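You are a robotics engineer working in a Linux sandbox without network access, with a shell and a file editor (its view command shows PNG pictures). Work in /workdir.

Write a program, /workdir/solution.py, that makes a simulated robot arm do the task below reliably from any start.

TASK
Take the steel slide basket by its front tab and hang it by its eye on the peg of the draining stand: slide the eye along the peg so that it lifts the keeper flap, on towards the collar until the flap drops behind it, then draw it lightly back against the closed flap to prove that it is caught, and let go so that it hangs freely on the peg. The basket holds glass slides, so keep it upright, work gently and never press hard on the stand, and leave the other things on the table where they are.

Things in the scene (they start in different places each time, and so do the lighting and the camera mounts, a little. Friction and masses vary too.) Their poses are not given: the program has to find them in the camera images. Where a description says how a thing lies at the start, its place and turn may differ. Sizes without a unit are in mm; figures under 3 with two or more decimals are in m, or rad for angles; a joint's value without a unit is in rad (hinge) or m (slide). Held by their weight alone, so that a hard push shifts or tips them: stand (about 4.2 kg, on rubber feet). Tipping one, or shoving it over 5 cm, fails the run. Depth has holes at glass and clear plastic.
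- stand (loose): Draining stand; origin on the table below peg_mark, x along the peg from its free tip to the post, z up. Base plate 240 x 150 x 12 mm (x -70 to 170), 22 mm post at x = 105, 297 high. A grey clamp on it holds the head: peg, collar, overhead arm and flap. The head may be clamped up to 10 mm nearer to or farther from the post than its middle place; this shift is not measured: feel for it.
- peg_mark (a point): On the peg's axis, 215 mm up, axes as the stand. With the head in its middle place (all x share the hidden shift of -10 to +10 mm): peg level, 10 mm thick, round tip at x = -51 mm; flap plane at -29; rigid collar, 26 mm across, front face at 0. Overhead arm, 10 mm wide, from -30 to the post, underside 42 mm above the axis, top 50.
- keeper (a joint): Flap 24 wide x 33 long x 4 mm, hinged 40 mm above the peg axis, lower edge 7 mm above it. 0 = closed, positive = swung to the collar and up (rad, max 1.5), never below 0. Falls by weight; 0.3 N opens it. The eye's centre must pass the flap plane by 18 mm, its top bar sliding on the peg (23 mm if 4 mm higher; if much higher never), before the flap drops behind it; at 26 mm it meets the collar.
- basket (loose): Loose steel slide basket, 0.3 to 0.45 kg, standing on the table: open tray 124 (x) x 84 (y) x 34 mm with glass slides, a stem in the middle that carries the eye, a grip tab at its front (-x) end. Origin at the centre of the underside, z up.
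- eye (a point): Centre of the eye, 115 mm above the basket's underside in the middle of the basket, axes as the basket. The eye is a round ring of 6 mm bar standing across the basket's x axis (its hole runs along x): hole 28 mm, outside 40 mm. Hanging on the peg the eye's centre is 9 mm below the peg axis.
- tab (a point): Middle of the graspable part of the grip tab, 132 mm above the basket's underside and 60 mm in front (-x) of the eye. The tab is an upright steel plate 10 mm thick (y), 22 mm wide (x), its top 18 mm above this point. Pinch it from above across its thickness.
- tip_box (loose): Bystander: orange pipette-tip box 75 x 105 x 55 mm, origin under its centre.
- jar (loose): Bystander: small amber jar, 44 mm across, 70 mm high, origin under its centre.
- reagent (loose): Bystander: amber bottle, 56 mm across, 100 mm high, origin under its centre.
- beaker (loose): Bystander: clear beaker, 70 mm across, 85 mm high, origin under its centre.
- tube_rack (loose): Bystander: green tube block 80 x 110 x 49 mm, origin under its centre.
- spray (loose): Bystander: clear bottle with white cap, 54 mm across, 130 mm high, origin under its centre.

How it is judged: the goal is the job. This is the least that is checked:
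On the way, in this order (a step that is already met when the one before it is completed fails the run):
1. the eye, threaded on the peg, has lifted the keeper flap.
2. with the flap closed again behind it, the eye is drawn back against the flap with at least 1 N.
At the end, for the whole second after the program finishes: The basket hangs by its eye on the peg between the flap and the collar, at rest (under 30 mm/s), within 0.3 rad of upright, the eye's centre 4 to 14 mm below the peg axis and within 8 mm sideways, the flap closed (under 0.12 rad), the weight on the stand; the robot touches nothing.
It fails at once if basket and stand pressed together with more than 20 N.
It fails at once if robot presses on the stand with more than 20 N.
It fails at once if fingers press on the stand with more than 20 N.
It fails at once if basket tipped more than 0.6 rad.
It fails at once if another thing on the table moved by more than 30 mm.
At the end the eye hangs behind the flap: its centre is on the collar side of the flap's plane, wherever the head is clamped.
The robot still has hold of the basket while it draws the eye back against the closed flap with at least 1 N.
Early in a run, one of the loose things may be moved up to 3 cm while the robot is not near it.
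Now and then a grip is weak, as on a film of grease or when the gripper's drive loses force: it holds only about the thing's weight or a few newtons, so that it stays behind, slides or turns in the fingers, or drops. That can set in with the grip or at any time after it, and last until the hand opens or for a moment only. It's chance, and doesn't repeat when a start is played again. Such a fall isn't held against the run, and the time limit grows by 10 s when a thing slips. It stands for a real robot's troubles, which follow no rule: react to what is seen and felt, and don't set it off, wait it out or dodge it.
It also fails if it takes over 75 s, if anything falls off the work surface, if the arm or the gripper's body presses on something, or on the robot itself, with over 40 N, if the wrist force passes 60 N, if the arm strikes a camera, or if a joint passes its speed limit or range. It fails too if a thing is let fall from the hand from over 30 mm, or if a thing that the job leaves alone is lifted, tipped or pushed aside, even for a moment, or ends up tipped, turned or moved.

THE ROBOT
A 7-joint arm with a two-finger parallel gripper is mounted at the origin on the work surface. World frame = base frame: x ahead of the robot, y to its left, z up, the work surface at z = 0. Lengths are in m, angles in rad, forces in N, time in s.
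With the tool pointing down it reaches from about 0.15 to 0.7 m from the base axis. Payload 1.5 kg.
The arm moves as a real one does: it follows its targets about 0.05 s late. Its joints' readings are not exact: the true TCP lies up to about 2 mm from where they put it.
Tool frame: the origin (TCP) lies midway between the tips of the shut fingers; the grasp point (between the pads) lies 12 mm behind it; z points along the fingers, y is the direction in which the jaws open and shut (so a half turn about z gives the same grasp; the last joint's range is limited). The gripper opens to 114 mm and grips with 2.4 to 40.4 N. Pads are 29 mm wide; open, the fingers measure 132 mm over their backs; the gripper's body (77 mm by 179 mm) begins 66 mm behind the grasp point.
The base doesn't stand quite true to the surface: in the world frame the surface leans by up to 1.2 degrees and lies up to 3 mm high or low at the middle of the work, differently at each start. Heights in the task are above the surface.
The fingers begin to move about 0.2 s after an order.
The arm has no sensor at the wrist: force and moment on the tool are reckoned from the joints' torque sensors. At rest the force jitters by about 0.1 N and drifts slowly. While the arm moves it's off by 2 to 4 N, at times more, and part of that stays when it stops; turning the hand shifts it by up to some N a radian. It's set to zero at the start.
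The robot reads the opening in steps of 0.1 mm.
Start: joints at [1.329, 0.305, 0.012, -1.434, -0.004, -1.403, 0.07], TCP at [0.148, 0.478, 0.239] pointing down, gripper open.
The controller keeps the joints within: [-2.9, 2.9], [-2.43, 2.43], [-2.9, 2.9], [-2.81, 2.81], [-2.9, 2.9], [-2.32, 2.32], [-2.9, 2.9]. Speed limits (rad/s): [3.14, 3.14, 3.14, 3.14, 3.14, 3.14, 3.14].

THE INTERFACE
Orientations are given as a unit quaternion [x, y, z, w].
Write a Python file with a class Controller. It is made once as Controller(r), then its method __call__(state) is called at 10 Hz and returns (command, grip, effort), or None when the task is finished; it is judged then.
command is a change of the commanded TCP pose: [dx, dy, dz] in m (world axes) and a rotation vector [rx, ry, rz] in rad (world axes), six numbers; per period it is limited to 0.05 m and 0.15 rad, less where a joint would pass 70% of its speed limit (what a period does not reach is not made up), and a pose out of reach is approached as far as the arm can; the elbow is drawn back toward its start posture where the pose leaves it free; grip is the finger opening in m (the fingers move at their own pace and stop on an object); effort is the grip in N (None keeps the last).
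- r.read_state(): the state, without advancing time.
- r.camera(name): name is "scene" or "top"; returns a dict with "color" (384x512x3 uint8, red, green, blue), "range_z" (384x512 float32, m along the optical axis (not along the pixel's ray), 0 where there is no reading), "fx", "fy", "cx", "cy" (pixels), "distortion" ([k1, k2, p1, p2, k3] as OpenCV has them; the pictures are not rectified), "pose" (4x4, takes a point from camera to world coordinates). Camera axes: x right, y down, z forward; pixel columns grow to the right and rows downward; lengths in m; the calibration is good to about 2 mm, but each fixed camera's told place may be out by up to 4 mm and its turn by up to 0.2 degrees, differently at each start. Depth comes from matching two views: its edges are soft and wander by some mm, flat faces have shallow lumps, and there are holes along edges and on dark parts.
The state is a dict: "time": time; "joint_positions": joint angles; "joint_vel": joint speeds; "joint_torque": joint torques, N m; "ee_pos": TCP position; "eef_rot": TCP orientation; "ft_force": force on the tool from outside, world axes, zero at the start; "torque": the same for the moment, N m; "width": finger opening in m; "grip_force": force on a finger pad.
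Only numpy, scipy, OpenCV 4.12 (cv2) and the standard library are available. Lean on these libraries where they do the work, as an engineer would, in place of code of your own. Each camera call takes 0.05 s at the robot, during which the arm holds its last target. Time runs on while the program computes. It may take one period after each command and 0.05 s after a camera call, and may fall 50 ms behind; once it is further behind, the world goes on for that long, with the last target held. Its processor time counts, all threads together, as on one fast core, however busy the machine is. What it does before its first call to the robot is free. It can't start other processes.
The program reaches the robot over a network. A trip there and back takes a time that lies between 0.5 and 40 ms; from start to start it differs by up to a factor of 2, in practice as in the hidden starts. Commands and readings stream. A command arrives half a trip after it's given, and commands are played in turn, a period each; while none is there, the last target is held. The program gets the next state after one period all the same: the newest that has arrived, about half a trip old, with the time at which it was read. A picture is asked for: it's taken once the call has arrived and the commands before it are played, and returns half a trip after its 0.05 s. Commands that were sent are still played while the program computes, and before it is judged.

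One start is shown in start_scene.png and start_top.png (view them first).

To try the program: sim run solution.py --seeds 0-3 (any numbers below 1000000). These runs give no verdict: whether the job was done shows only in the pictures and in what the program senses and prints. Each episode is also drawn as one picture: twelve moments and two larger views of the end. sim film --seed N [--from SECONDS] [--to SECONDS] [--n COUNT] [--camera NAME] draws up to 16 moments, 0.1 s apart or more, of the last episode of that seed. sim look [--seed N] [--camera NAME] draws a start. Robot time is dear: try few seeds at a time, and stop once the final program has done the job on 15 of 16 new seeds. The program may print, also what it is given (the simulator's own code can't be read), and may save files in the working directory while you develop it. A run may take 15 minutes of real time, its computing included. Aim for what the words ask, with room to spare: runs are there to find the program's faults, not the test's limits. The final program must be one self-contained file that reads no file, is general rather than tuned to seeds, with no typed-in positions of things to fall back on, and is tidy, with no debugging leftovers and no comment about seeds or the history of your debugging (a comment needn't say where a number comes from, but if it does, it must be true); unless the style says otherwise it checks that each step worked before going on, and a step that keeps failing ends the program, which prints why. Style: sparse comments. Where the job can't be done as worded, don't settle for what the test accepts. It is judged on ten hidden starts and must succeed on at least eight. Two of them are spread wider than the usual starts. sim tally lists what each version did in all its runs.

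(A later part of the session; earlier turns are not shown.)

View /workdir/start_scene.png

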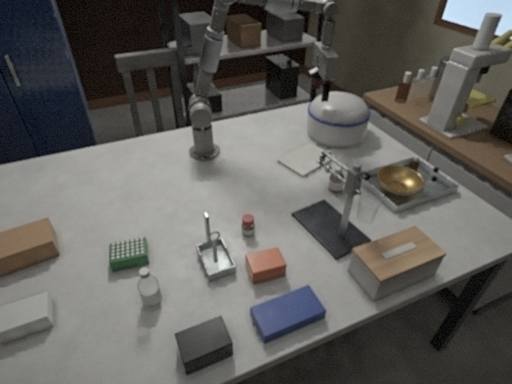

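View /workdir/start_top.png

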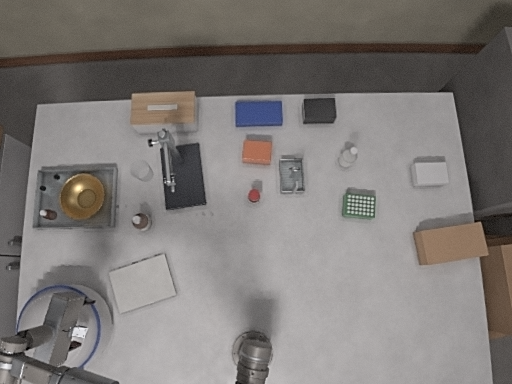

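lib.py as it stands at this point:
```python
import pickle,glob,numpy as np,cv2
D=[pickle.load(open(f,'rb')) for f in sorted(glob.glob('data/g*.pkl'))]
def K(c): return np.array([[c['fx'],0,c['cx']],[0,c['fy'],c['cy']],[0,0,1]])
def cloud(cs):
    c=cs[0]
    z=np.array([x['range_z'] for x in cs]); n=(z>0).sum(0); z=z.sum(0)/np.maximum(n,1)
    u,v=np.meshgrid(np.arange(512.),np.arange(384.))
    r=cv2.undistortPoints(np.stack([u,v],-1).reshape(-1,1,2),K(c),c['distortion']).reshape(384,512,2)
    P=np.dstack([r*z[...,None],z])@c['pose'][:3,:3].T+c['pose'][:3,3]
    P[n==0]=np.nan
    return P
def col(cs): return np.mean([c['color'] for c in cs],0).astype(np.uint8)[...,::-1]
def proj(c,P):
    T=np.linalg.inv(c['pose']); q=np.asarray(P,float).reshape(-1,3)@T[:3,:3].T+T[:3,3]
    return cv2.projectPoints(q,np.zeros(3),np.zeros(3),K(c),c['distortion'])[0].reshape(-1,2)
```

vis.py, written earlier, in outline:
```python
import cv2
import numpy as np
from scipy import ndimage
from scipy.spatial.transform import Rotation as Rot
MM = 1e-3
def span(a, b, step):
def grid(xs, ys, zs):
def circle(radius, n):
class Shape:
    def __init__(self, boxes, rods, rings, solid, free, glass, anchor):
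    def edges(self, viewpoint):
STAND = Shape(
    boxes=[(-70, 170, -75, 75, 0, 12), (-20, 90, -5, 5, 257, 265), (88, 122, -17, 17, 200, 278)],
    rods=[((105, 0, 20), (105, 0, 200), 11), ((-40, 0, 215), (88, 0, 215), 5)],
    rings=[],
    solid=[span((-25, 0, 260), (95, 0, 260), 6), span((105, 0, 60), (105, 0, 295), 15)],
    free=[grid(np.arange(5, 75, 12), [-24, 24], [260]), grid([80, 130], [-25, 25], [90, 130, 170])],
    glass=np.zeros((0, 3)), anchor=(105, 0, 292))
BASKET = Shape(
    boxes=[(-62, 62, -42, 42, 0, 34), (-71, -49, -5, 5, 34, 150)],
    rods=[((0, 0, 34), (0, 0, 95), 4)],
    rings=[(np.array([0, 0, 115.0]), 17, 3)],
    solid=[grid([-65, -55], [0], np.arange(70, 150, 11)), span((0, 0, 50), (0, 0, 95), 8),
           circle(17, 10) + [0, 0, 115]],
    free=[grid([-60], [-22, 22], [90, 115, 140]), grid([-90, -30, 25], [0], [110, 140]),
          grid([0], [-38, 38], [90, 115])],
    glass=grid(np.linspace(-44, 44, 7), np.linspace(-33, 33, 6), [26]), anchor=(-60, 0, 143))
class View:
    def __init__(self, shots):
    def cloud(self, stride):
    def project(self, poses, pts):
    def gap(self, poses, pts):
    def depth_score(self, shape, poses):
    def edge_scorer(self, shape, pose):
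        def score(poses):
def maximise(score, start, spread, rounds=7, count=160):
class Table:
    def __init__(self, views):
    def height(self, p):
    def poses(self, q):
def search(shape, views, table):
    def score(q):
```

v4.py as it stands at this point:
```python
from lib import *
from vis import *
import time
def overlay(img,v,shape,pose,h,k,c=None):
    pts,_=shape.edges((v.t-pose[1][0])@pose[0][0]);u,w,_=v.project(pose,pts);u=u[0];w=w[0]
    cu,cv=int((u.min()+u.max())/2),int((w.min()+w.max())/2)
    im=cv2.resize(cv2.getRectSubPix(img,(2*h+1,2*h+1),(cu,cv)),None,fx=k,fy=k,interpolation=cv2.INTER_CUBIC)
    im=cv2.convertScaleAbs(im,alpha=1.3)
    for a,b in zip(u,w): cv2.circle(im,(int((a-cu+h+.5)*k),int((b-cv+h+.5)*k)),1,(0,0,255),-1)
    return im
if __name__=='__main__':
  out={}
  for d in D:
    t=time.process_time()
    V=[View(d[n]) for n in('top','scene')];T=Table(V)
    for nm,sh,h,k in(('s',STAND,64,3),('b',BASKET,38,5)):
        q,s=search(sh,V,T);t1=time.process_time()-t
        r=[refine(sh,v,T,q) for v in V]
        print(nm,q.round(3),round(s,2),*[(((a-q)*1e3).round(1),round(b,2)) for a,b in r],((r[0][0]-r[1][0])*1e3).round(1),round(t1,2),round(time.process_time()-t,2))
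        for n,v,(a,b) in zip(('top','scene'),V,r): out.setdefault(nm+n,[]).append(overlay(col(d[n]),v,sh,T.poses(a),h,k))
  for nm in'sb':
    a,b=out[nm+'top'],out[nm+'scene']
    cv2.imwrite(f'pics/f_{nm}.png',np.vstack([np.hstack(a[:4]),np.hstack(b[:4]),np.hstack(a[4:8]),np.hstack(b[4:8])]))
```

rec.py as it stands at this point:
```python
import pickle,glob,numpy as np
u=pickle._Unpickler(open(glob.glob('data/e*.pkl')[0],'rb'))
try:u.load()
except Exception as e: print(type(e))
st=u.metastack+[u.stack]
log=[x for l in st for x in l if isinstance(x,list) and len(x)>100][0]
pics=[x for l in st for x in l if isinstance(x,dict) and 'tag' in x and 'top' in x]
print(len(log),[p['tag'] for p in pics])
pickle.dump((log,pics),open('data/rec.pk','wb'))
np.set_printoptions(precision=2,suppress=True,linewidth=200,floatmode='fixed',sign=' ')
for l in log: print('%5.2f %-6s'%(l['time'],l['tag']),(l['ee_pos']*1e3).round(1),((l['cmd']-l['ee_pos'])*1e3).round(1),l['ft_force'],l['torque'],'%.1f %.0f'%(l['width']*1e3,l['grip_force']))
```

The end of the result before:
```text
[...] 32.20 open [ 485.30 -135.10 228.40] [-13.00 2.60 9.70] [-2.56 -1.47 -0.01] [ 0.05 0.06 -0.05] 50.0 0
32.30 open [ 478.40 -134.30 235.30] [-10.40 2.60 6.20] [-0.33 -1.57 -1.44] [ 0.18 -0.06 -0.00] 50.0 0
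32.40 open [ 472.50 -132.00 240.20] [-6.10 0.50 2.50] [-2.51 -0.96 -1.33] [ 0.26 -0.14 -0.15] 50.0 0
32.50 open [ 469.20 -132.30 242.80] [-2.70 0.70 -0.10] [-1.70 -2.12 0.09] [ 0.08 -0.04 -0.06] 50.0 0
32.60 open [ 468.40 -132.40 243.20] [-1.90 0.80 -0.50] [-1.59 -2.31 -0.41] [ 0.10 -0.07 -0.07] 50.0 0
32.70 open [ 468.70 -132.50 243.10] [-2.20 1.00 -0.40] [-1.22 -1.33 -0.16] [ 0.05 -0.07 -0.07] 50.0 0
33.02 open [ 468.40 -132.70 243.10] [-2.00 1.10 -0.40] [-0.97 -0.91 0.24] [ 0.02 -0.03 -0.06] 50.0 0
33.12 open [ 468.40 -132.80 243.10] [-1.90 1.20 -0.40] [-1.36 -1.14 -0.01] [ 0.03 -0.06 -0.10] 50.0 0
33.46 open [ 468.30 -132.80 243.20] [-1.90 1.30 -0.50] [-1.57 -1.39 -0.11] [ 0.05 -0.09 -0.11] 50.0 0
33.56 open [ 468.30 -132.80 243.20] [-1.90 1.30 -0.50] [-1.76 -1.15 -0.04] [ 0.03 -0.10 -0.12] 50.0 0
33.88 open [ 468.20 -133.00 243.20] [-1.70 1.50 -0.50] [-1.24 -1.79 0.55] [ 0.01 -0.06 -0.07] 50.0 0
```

```bash
cd /workdir; cat > v5.py <<'E'
from lib import *
from vis import *
from v4 import overlay
np.set_printoptions(precision=3,suppress=True,linewidth=200,floatmode='fixed',sign=' ')
log,pics=pickle.load(open('data/rec.pk','rb'))
print([p['tag'] for p in pics])
R0=Rot.from_quat([l for l in log if l['time']>14.6][0]['eef_rot'])
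for l in log[::4]:
    if l['time']>4.5: print('%.1f'%l['time'],l['tag'],(Rot.from_quat(l['eef_rot'])*R0.inv()).as_rotvec(),l['joint_positions'],l['joint_torque'].round(2))
ims=[]
for p in pics:
    u,v=proj(p['scene'][0],p['state']['ee_pos']+[.06,0,-.04])[0]
    im=cv2.resize(cv2.getRectSubPix(col(p['scene']),(80,100),(float(u),float(v))),None,fx=5,fy=5,interpolation=cv2.INTER_CUBIC)
    im=cv2.convertScaleAbs(im,alpha=1.5);cv2.putText(im,p['tag'],(5,20),0,.7,(0,0,255),2);ims.append(im)
ims=(ims[1:]+[ims[0]*0]*12)[:12]
cv2.imwrite('pics/t.png',np.vstack([np.hstack(ims[i:i+4]) for i in(0,4,8)]))
E
python3 v5.py; sim film --seed 2 --from 30.5 --to 32.3 --n 9
```

View /workdir/pics/t.png

```text
['start', 'hover', 'gripped', 'lifted', 'far', 'pre', 'in', 'collar', 'back', 'end', 'end', 'end']
4.8 down [-0.001  0.001 -0.035] [ 0.569  0.652 -0.070 -1.058  0.050 -1.428  0.708] [ -0.720 -27.850  -0.240   6.720  -0.620   0.290   0.090]
5.2 down [ 0.003 -0.004 -0.036] [ 0.560  0.658 -0.051 -1.127  0.040 -1.346  0.713] [ -0.870 -16.970  -0.080   6.870  -0.660   0.560  -0.070]
5.6 down [ 0.000 -0.001 -0.036] [ 0.552  0.676 -0.034 -1.171  0.030 -1.288  0.719] [ -1.140 -18.660  -0.320   6.710  -0.730   0.470  -0.040]
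6.0 close [-0.001  0.002 -0.036] [ 0.543  0.676 -0.017 -1.174  0.019 -1.287  0.726] [ -1.230 -24.120  -0.210   6.370  -0.630   0.460  -0.070]
6.4 close [-0.001  0.001 -0.036] [ 0.535  0.673 -0.002 -1.177  0.010 -1.287  0.732] [ -0.570 -28.340   0.140   6.680  -0.580   0.330   0.070]
6.8 close [-0.001  0.001 -0.033] [ 0.528  0.670  0.010 -1.180  0.002 -1.287  0.734] [ -0.200 -29.580   0.320   7.350  -0.580   0.360   0.050]
7.4 lift [-0.004  0.008 -0.029] [ 0.522  0.666  0.021 -1.181 -0.004 -1.297  0.736] [ -0.620 -32.980  -0.240  13.130  -1.050  -0.200   0.060]
7.8 lift [-0.002  0.004 -0.034] [ 0.516  0.652  0.032 -1.152 -0.012 -1.337  0.745] [ -0.950 -30.800  -0.080  12.280  -1.040   0.280  -0.010]
8.2 carry [-0.000  0.000 -0.035] [ 0.512  0.652  0.040 -1.151 -0.017 -1.333  0.749] [ -0.870 -31.070  -0.030  11.240  -1.010   0.720  -0.020]
8.9 carry [-0.000  0.000 -0.038] [ 0.505  0.635  0.052 -1.106 -0.023 -1.395  0.755] [ -0.890 -31.870  -0.140  13.080  -1.080  -0.090  -0.010]
9.3 carry [ 0.001 -0.002 -0.038] [ 0.496  0.614  0.072 -0.981 -0.034 -1.538  0.760] [ -0.690 -30.650   0.170  12.980  -1.060  -0.070   0.040]
9.7 carry [ 0.003 -0.005 -0.034] [ 0.490  0.608  0.082 -0.949 -0.039 -1.575  0.756] [ -0.820 -30.400  -0.470   8.010  -0.720   0.410  -0.050]
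10.1 carry [ 0.001 -0.001 -0.030] [ 0.461  0.541  0.066 -1.063 -0.026 -1.531  0.715] [ -1.300 -29.690  -2.270   8.580  -0.510   0.470  -0.160]
10.5 carry [ 0.000 -0.002 -0.024] [ 0.404  0.427  0.031 -1.244 -0.005 -1.463  0.623] [ -1.680 -26.160  -2.360   8.400  -0.540   0.560  -0.190]
10.9 carry [-0.000 -0.003 -0.017] [ 0.320  0.301 -0.020 -1.428  0.015 -1.405  0.482] [ -1.860 -22.480  -2.420   8.110  -0.480   0.550  -0.160]
11.3 carry [-0.001 -0.004 -0.011] [ 0.215  0.198 -0.083 -1.567  0.025 -1.371  0.305] [ -1.080 -19.970  -1.750   8.070  -0.240   0.350   0.050]
11.7 carry [-0.002 -0.004 -0.009] [ 0.101  0.136 -0.146 -1.647  0.029 -1.355  0.125] [ -0.530 -17.050  -0.930   8.070  -0.070   0.570  -0.060]
12.1 carry [-0.002 -0.004 -0.009] [ 0.004  0.111 -0.188 -1.678  0.030 -1.350 -0.014] [ -0.220 -15.920  -0.570   8.470  -0.040   0.660  -0.170]
12.5 carry [-0.001 -0.001  0.001] [-0.050  0.109 -0.195 -1.688  0.032 -1.348 -0.086] [ -0.460 -15.650   1.130   8.030  -0.220   0.620  -0.130]
12.9 carry [-0.000 -0.001  0.002] [-0.063  0.106 -0.175 -1.690  0.029 -1.347 -0.080] [ -0.150 -15.680   1.430   8.050  -0.510   0.570  -0.010]
13.5 carry [-0.000  0.001 -0.000] [-0.086  0.123 -0.156 -1.679  0.030 -1.343 -0.081] [-0.860 -7.900  0.780 12.640 -0.080  0.860 -0.140]
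13.9 carry [-0.000 -0.001  0.001] [-0.116  0.220 -0.126 -1.596  0.039 -1.328 -0.082] [ -0.560 -10.790   0.700  12.390  -0.090   0.530  -0.080]
14.3 carry [ 0.001 -0.001 -0.000] [-0.135  0.263 -0.103 -1.555  0.039 -1.326 -0.078] [ -0.660 -13.380   0.490  12.730  -0.890   0.420  -0.050]
14.7 in [ 0.000  0.000  0.000] [-0.145  0.263 -0.091 -1.555  0.035 -1.326 -0.075] [ -0.930 -18.880   0.340  10.180  -0.840   0.450   0.030]
15.3 in [-0.000 -0.002 -0.000] [-0.154  0.262 -0.079 -1.552  0.032 -1.328 -0.072] [ -1.010 -11.870   0.300  12.720  -0.860   0.100  -0.060]
15.7 in [-0.000 -0.002 -0.000] [-0.163  0.272 -0.067 -1.540  0.029 -1.330 -0.069] [ -0.090 -12.410   1.050  12.870  -0.740   0.060  -0.030]
16.1 in [-0.000 -0.001 -0.000] [-0.171  0.280 -0.057 -1.529  0.027 -1.333 -0.066] [ -0.590 -11.880   0.760  12.430  -0.690   0.110  -0.080]
16.5 in [-0.000 -0.001 -0.000] [-0.178  0.287 -0.048 -1.519  0.025 -1.336 -0.063] [ -0.530 -13.140   0.620  12.690  -0.770  -0.100   0.060]
16.9 in [-0.001  0.000 -0.004] [-0.185  0.295 -0.040 -1.509  0.022 -1.340 -0.058] [  0.380 -12.440   1.530  12.770  -0.430   0.220  -0.130]
17.3 in [-0.001 -0.001 -0.003] [-0.192  0.302 -0.032 -1.497  0.020 -1.342 -0.058] [ -0.310 -13.090   0.900  12.970  -0.650   0.180  -0.130]
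17.7 in [-0.001  0.000 -0.002] [-0.195  0.310 -0.026 -1.487  0.017 -1.346 -0.056] [  0.460 -13.410   1.540  13.250  -0.270   0.280  -0.090]
18.1 in [-0.003  0.000 -0.000] [-0.199  0.318 -0.019 -1.475  0.014 -1.349 -0.054] [  0.150 -13.310   1.410  13.250   0.060   0.400  -0.140]
18.5 in [-0.002 -0.000 -0.001] [-0.203  0.326 -0.014 -1.464  0.014 -1.352 -0.052] [  0.360 -13.680   1.540  13.610   0.310   0.450  -0.150]
18.9 in [-0.001 -0.001 -0.002] [-0.207  0.334 -0.009 -1.452  0.013 -1.355 -0.050] [  0.070 -13.660   1.350  13.480  -0.220   0.480  -0.160]
19.3 in [-0.001 -0.000 -0.001] [-0.211  0.342 -0.003 -1.441  0.010 -1.359 -0.048] [  0.480 -13.950   1.720  13.330  -0.030   0.480  -0.100]
19.7 in [-0.001 -0.001 -0.002] [-0.213  0.344  0.000 -1.439  0.010 -1.359 -0.047] [  1.090 -15.590   2.320  13.330   0.060   0.370  -0.140]
20.3 lower [-0.001 -0.001 -0.001] [-0.214  0.343  0.003 -1.439  0.009 -1.359 -0.047] [  1.460 -16.700   2.750  10.220   0.610   1.450  -0.210]
20.7 lower [-0.002 -0.007 -0.001] [-0.216  0.343  0.005 -1.444  0.008 -1.348 -0.045] [  1.860 -14.780   3.140   8.050   1.040   0.580  -0.280]
21.1 lower [-0.001 -0.006 -0.000] [-0.216  0.344  0.007 -1.451  0.009 -1.342 -0.046] [  0.950 -13.490   2.250   7.570   0.870  -0.070  -0.260]
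21.5 lower [ 0.002 -0.001  0.001] [-0.217  0.346  0.008 -1.455  0.010 -1.340 -0.046] [  0.950 -13.620   2.070   7.590   0.090   0.300  -0.200]
21.9 lower [ 0.002  0.001  0.002] [-0.217  0.347  0.009 -1.460  0.009 -1.338 -0.047] [  1.240 -13.950   2.030   7.430   0.080   0.230  -0.000]
22.3 lower [ 0.005  0.000  0.001] [-0.218  0.348  0.010 -1.464  0.012 -1.332 -0.046] [  0.470 -13.930   0.600   8.090  -0.210   0.640  -0.060]
22.7 lower [ 0.004 -0.002  0.005] [-0.218  0.349  0.013 -1.468  0.010 -1.325 -0.047] [  0.940 -13.860  -0.430   8.000  -0.510   0.590   0.020]
23.1 lower [ 0.001 -0.001  0.004] [-0.217  0.349  0.011 -1.469  0.008 -1.323 -0.046] [  0.010 -13.550  -0.800   7.650  -0.480   0.540  -0.020]
23.5 raise [-0.000 -0.000 -0.000] [-0.220  0.349  0.011 -1.469  0.007 -1.324 -0.045] [ -0.540 -15.180  -0.870   9.090  -0.610   0.020  -0.020]
23.9 collar [-0.001  0.001 -0.002] [-0.221  0.350  0.011 -1.464  0.006 -1.329 -0.044] [ -1.210 -13.980   0.300  12.420  -0.850  -0.070  -0.010]
24.3 collar [-0.000 -0.001 -0.001] [-0.222  0.359  0.015 -1.449  0.005 -1.334 -0.043] [ -0.100 -14.310   1.040  12.480  -0.650   0.020  -0.010]
24.7 collar [-0.000 -0.001 -0.000] [-0.223  0.368  0.018 -1.436  0.004 -1.338 -0.041] [  0.000 -14.340   1.170  12.630  -0.690   0.080  -0.070]
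25.1 collar [-0.000 -0.001 -0.000] [-0.225  0.376  0.020 -1.424  0.003 -1.341 -0.040] [ -0.620 -15.010   0.580  12.660  -0.830  -0.030   0.000]
25.5 collar [-0.000 -0.001 -0.000] [-0.226  0.385  0.023 -1.411  0.002 -1.346 -0.039] [  0.100 -14.040   1.270  12.290  -0.580   0.120  -0.100]
25.9 collar [ 0.000  0.003  0.005] [-0.228  0.393  0.025 -1.399  0.000 -1.353 -0.043] [ -0.320 -14.240   0.930  12.700  -0.570   0.540   0.100]
26.3 collar [ 0.002  0.011  0.005] [-0.229  0.399  0.027 -1.390 -0.001 -1.365 -0.042] [  0.320 -13.040   1.790  14.430  -0.650   2.270   0.140]
26.7 back [ 0.002  0.011  0.005] [-0.230  0.399  0.028 -1.390 -0.001 -1.365 -0.042] [  0.640 -13.310   2.000  14.410  -0.620   2.330   0.120]
27.4 back [ 0.001  0.009  0.005] [-0.230  0.398  0.028 -1.392 -0.001 -1.362 -0.042] [  0.920 -21.360   1.050   9.630  -0.430   3.130   0.000]
27.8 back [-0.000 -0.001  0.002] [-0.230  0.390  0.028 -1.406 -0.001 -1.345 -0.039] [  1.000 -23.510  -1.030   8.190   0.040   1.170   0.050]
28.2 back [-0.000 -0.002 -0.001] [-0.228  0.377  0.025 -1.422  0.001 -1.341 -0.038] [  1.060 -24.040  -1.720   8.040  -0.140   0.110  -0.020]
28.6 mid [-0.000 -0.001 -0.000] [-0.228  0.377  0.025 -1.423  0.001 -1.341 -0.039] [  1.530 -24.650  -1.450   8.030  -0.090  -0.120  -0.010]
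29.2 mid [-0.001 -0.003 -0.000] [-0.228  0.380  0.025 -1.415  0.001 -1.345 -0.039] [  0.990 -14.580   1.200  12.220  -0.590  -0.110   0.040]
29.6 mid [ 0.001  0.003  0.002] [-0.229  0.392  0.028 -1.400 -0.000 -1.353 -0.038] [ -0.390 -13.610   1.020  12.860  -0.740   0.750  -0.030]
30.0 mid [ 0.003  0.011  0.004] [-0.230  0.398  0.030 -1.390 -0.001 -1.365 -0.040] [  0.100 -11.980   1.770  14.130  -0.740   2.370   0.110]
30.4 low [ 0.003  0.011  0.004] [-0.231  0.398  0.030 -1.390 -0.001 -1.365 -0.040] [  0.010 -11.450   1.650  12.890  -0.790   3.220   0.110]
30.8 open [ 0.003  0.011  0.004] [-0.231  0.399  0.030 -1.390 -0.001 -1.365 -0.040] [  0.030 -11.530   1.720  11.820  -0.860   3.810   0.080]
31.2 open [-0.020 -0.008 -0.023] [-0.240  0.401  0.023 -1.386 -0.017 -1.343 -0.026] [  3.350 -12.730   2.120   6.000   2.020   0.260   0.010]
31.6 open [-0.020 -0.009 -0.025] [-0.242  0.401  0.023 -1.386 -0.017 -1.343 -0.026] [  2.040 -13.010   1.440   6.120   1.860   0.250  -0.020]
32.0 open [ 0.002 -0.001 -0.018] [-0.241  0.369  0.020 -1.414  0.005 -1.360 -0.039] [  3.580 -21.670   0.770   7.480   0.200  -0.080  -0.180]
32.4 open [ 0.002 -0.001  0.001] [-0.224  0.283  0.015 -1.457  0.008 -1.401 -0.046] [  1.860 -18.680  -0.730   7.440  -0.420  -0.000  -0.210]
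33.0 open [-0.000 -0.001  0.000] [-0.224  0.274  0.012 -1.462  0.008 -1.405 -0.048] [  0.650 -16.960  -1.110   6.830  -0.490  -0.170  -0.120]
33.9 open [-0.000 -0.001 -0.000] [-0.224  0.274  0.011 -1.462  0.007 -1.406 -0.048] [  0.690 -14.610  -0.810   7.240  -0.450  -0.180  -0.120]
picture: /workdir/pics/part_0_2.png
```

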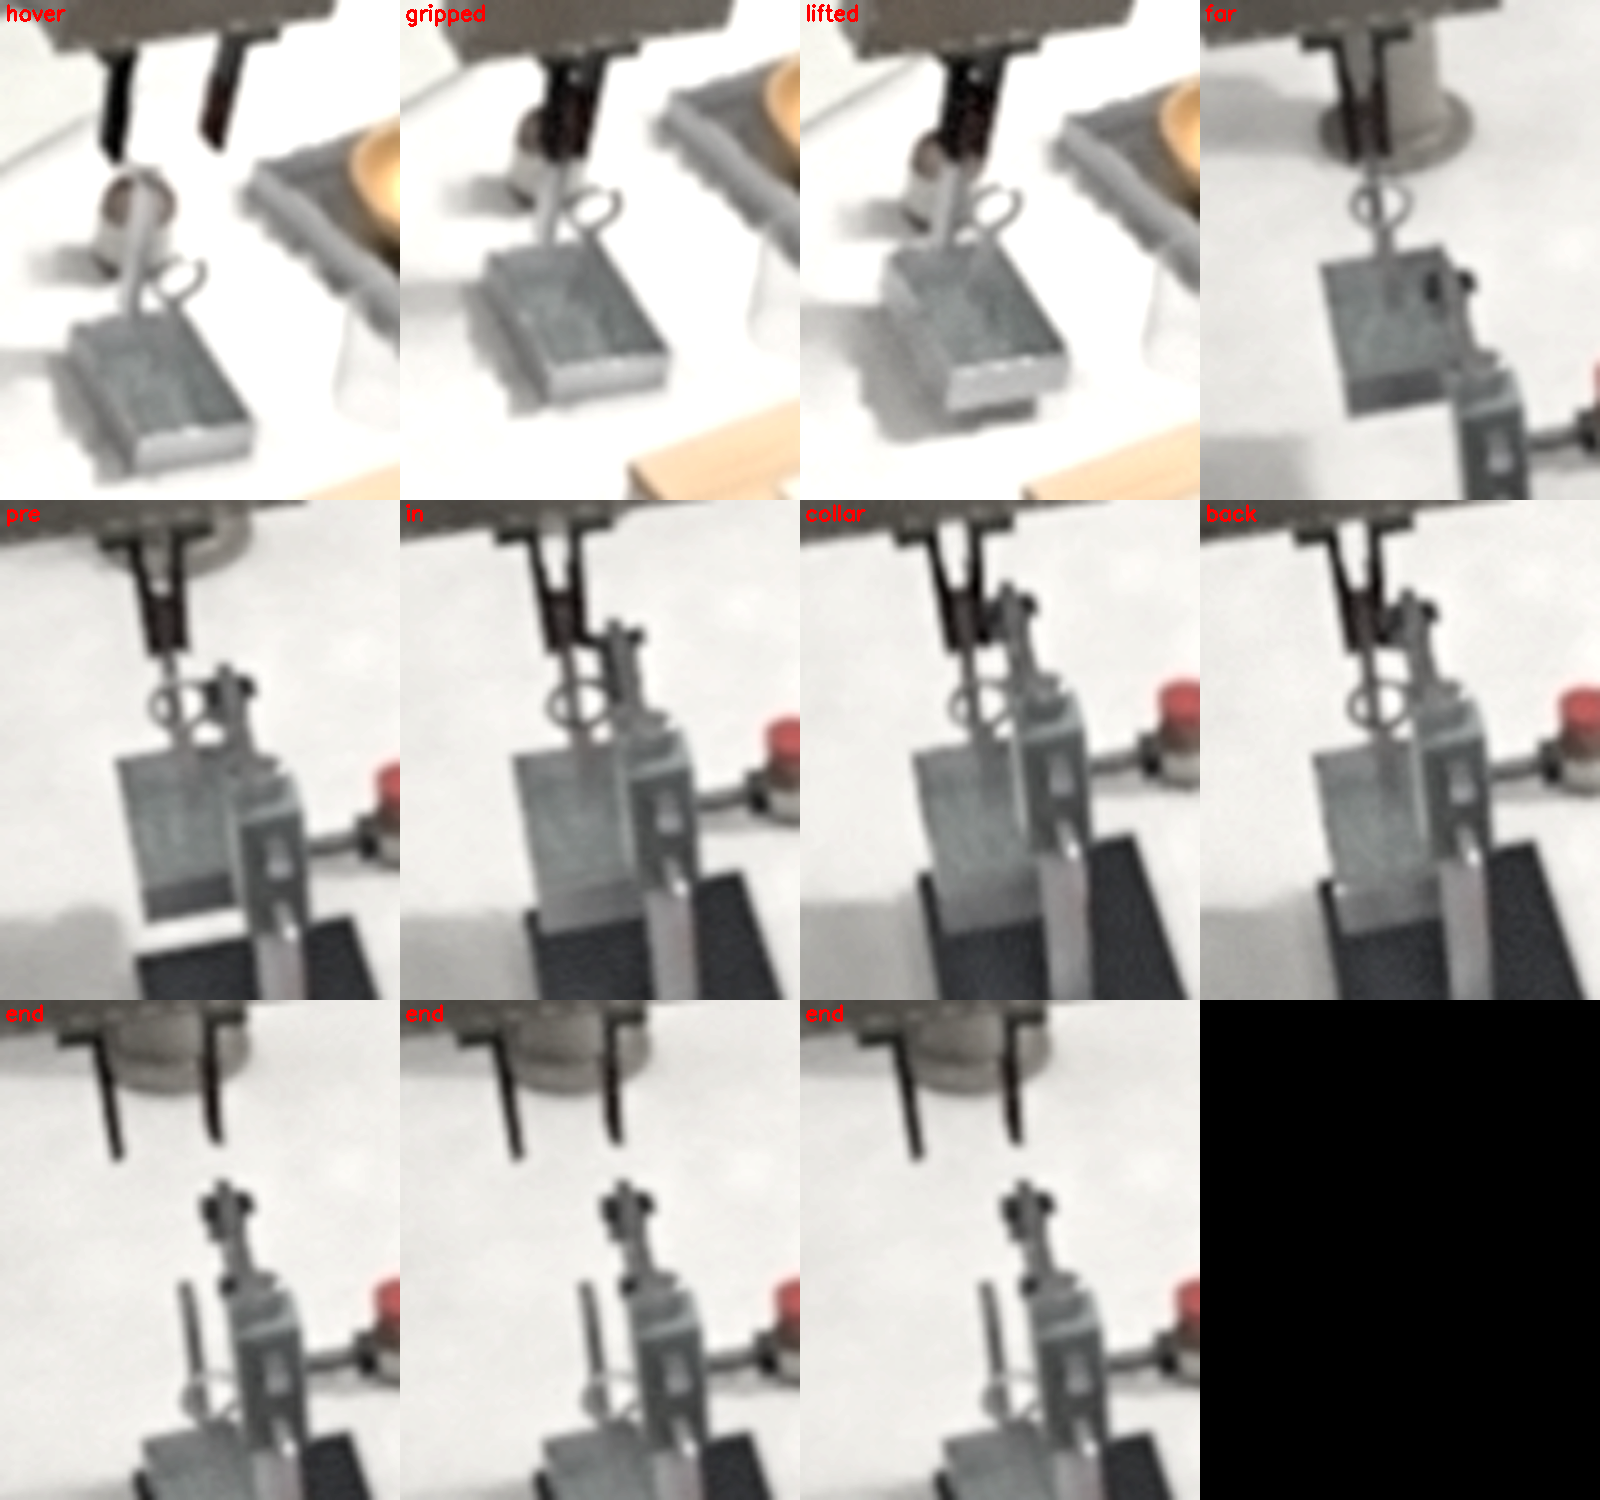

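```bash
cd /workdir; cat > v6.py <<'E'
from lib import *
from vis import *
np.set_printoptions(precision=4,suppress=True,linewidth=200,floatmode='fixed',sign=' ')
log,pics=pickle.load(open('data/rec.pk','rb'))
T=None
for p in pics[:7]:
    V=[View(p[n]) for n in('top','scene')];T=T or Table(V)
    q,s=search(STAND,V,T);print(p['tag'],q,s,[refine(STAND,v,T,q) for v in V])
    if p['tag'] in('start','hover','gripped'):
        q,s=search(BASKET,V,T);print('   b',q,s,[refine(BASKET,v,T,q) for v in V])
cv2.imwrite('pics/t.png',np.vstack([np.hstack([col(p['top']) for p in pics[i:i+3]]) for i in(1,4)]))
E
python3 v6.py| sed 's/np.float..//g;s/array//g'
```

View /workdir/pics/t.png

```text
start [ 0.5880 -0.1504 -0.0770] 0.6957801 [(([ 0.5917, -0.1481, -0.1675]), (2.1889253)), (([ 0.5866, -0.1478, -0.1638]), (1.9480498))]
   b [ 0.6211  0.2841 -0.2002] 0.7194277 [(([ 0.6225,  0.2854, -0.1942]), (1.8118234)), (([ 0.6163,  0.2870, -0.2078]), (1.4614651))]
hover [ 0.5778 -0.1210 -0.1324] 0.64892125 [(([ 0.5789, -0.1224, -0.1665]), (2.1872504)), (([ 0.5743, -0.1218, -0.1657]), (1.9157946))]
   b [ 0.6167  0.2875 -0.1640] 0.51944995 [(([ 0.6219,  0.2851, -0.1988]), (1.6776698)), (([ 0.6164,  0.2872, -0.2045]), (1.4737173))]
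gripped [ 0.5779 -0.1238 -0.0952] 0.6622156 [(([ 0.5789, -0.1224, -0.1636]), (2.19952)), (([ 0.5742, -0.1219, -0.1645]), (1.9073156))]
   b [ 0.6187  0.2871 -0.1397] 0.4409467 [(([ 0.6218,  0.2822, -0.1492]), (1.4733713)), (([ 0.6162,  0.2869, -0.2044]), (1.4615151))]
lifted [ 0.5717 -0.1205 -0.1226] 0.6826636 [(([ 0.5788, -0.1224, -0.1600]), (2.1839814)), (([ 0.5742, -0.1219, -0.1640]), (1.9122442))]
far [ 0.5771 -0.1238 -0.0863] 0.6837596 [(([ 0.5778, -0.1221, -0.1666]), (2.1658869)), (([ 0.5742, -0.1219, -0.1645]), (1.9113892))]
pre [ 0.5778 -0.1211 -0.1243] 0.61627364 [(([ 0.5796, -0.1225, -0.1644]), (2.0467772)), (([ 0.5738, -0.1220, -0.1666]), (1.8808604))]
in [ 0.5831 -0.1237 -0.1855] 0.5159877 [(([ 0.5792, -0.1238, -0.1545]), (2.0385725)), (([ 0.5734, -0.1218, -0.1664]), (1.8330463))]
```

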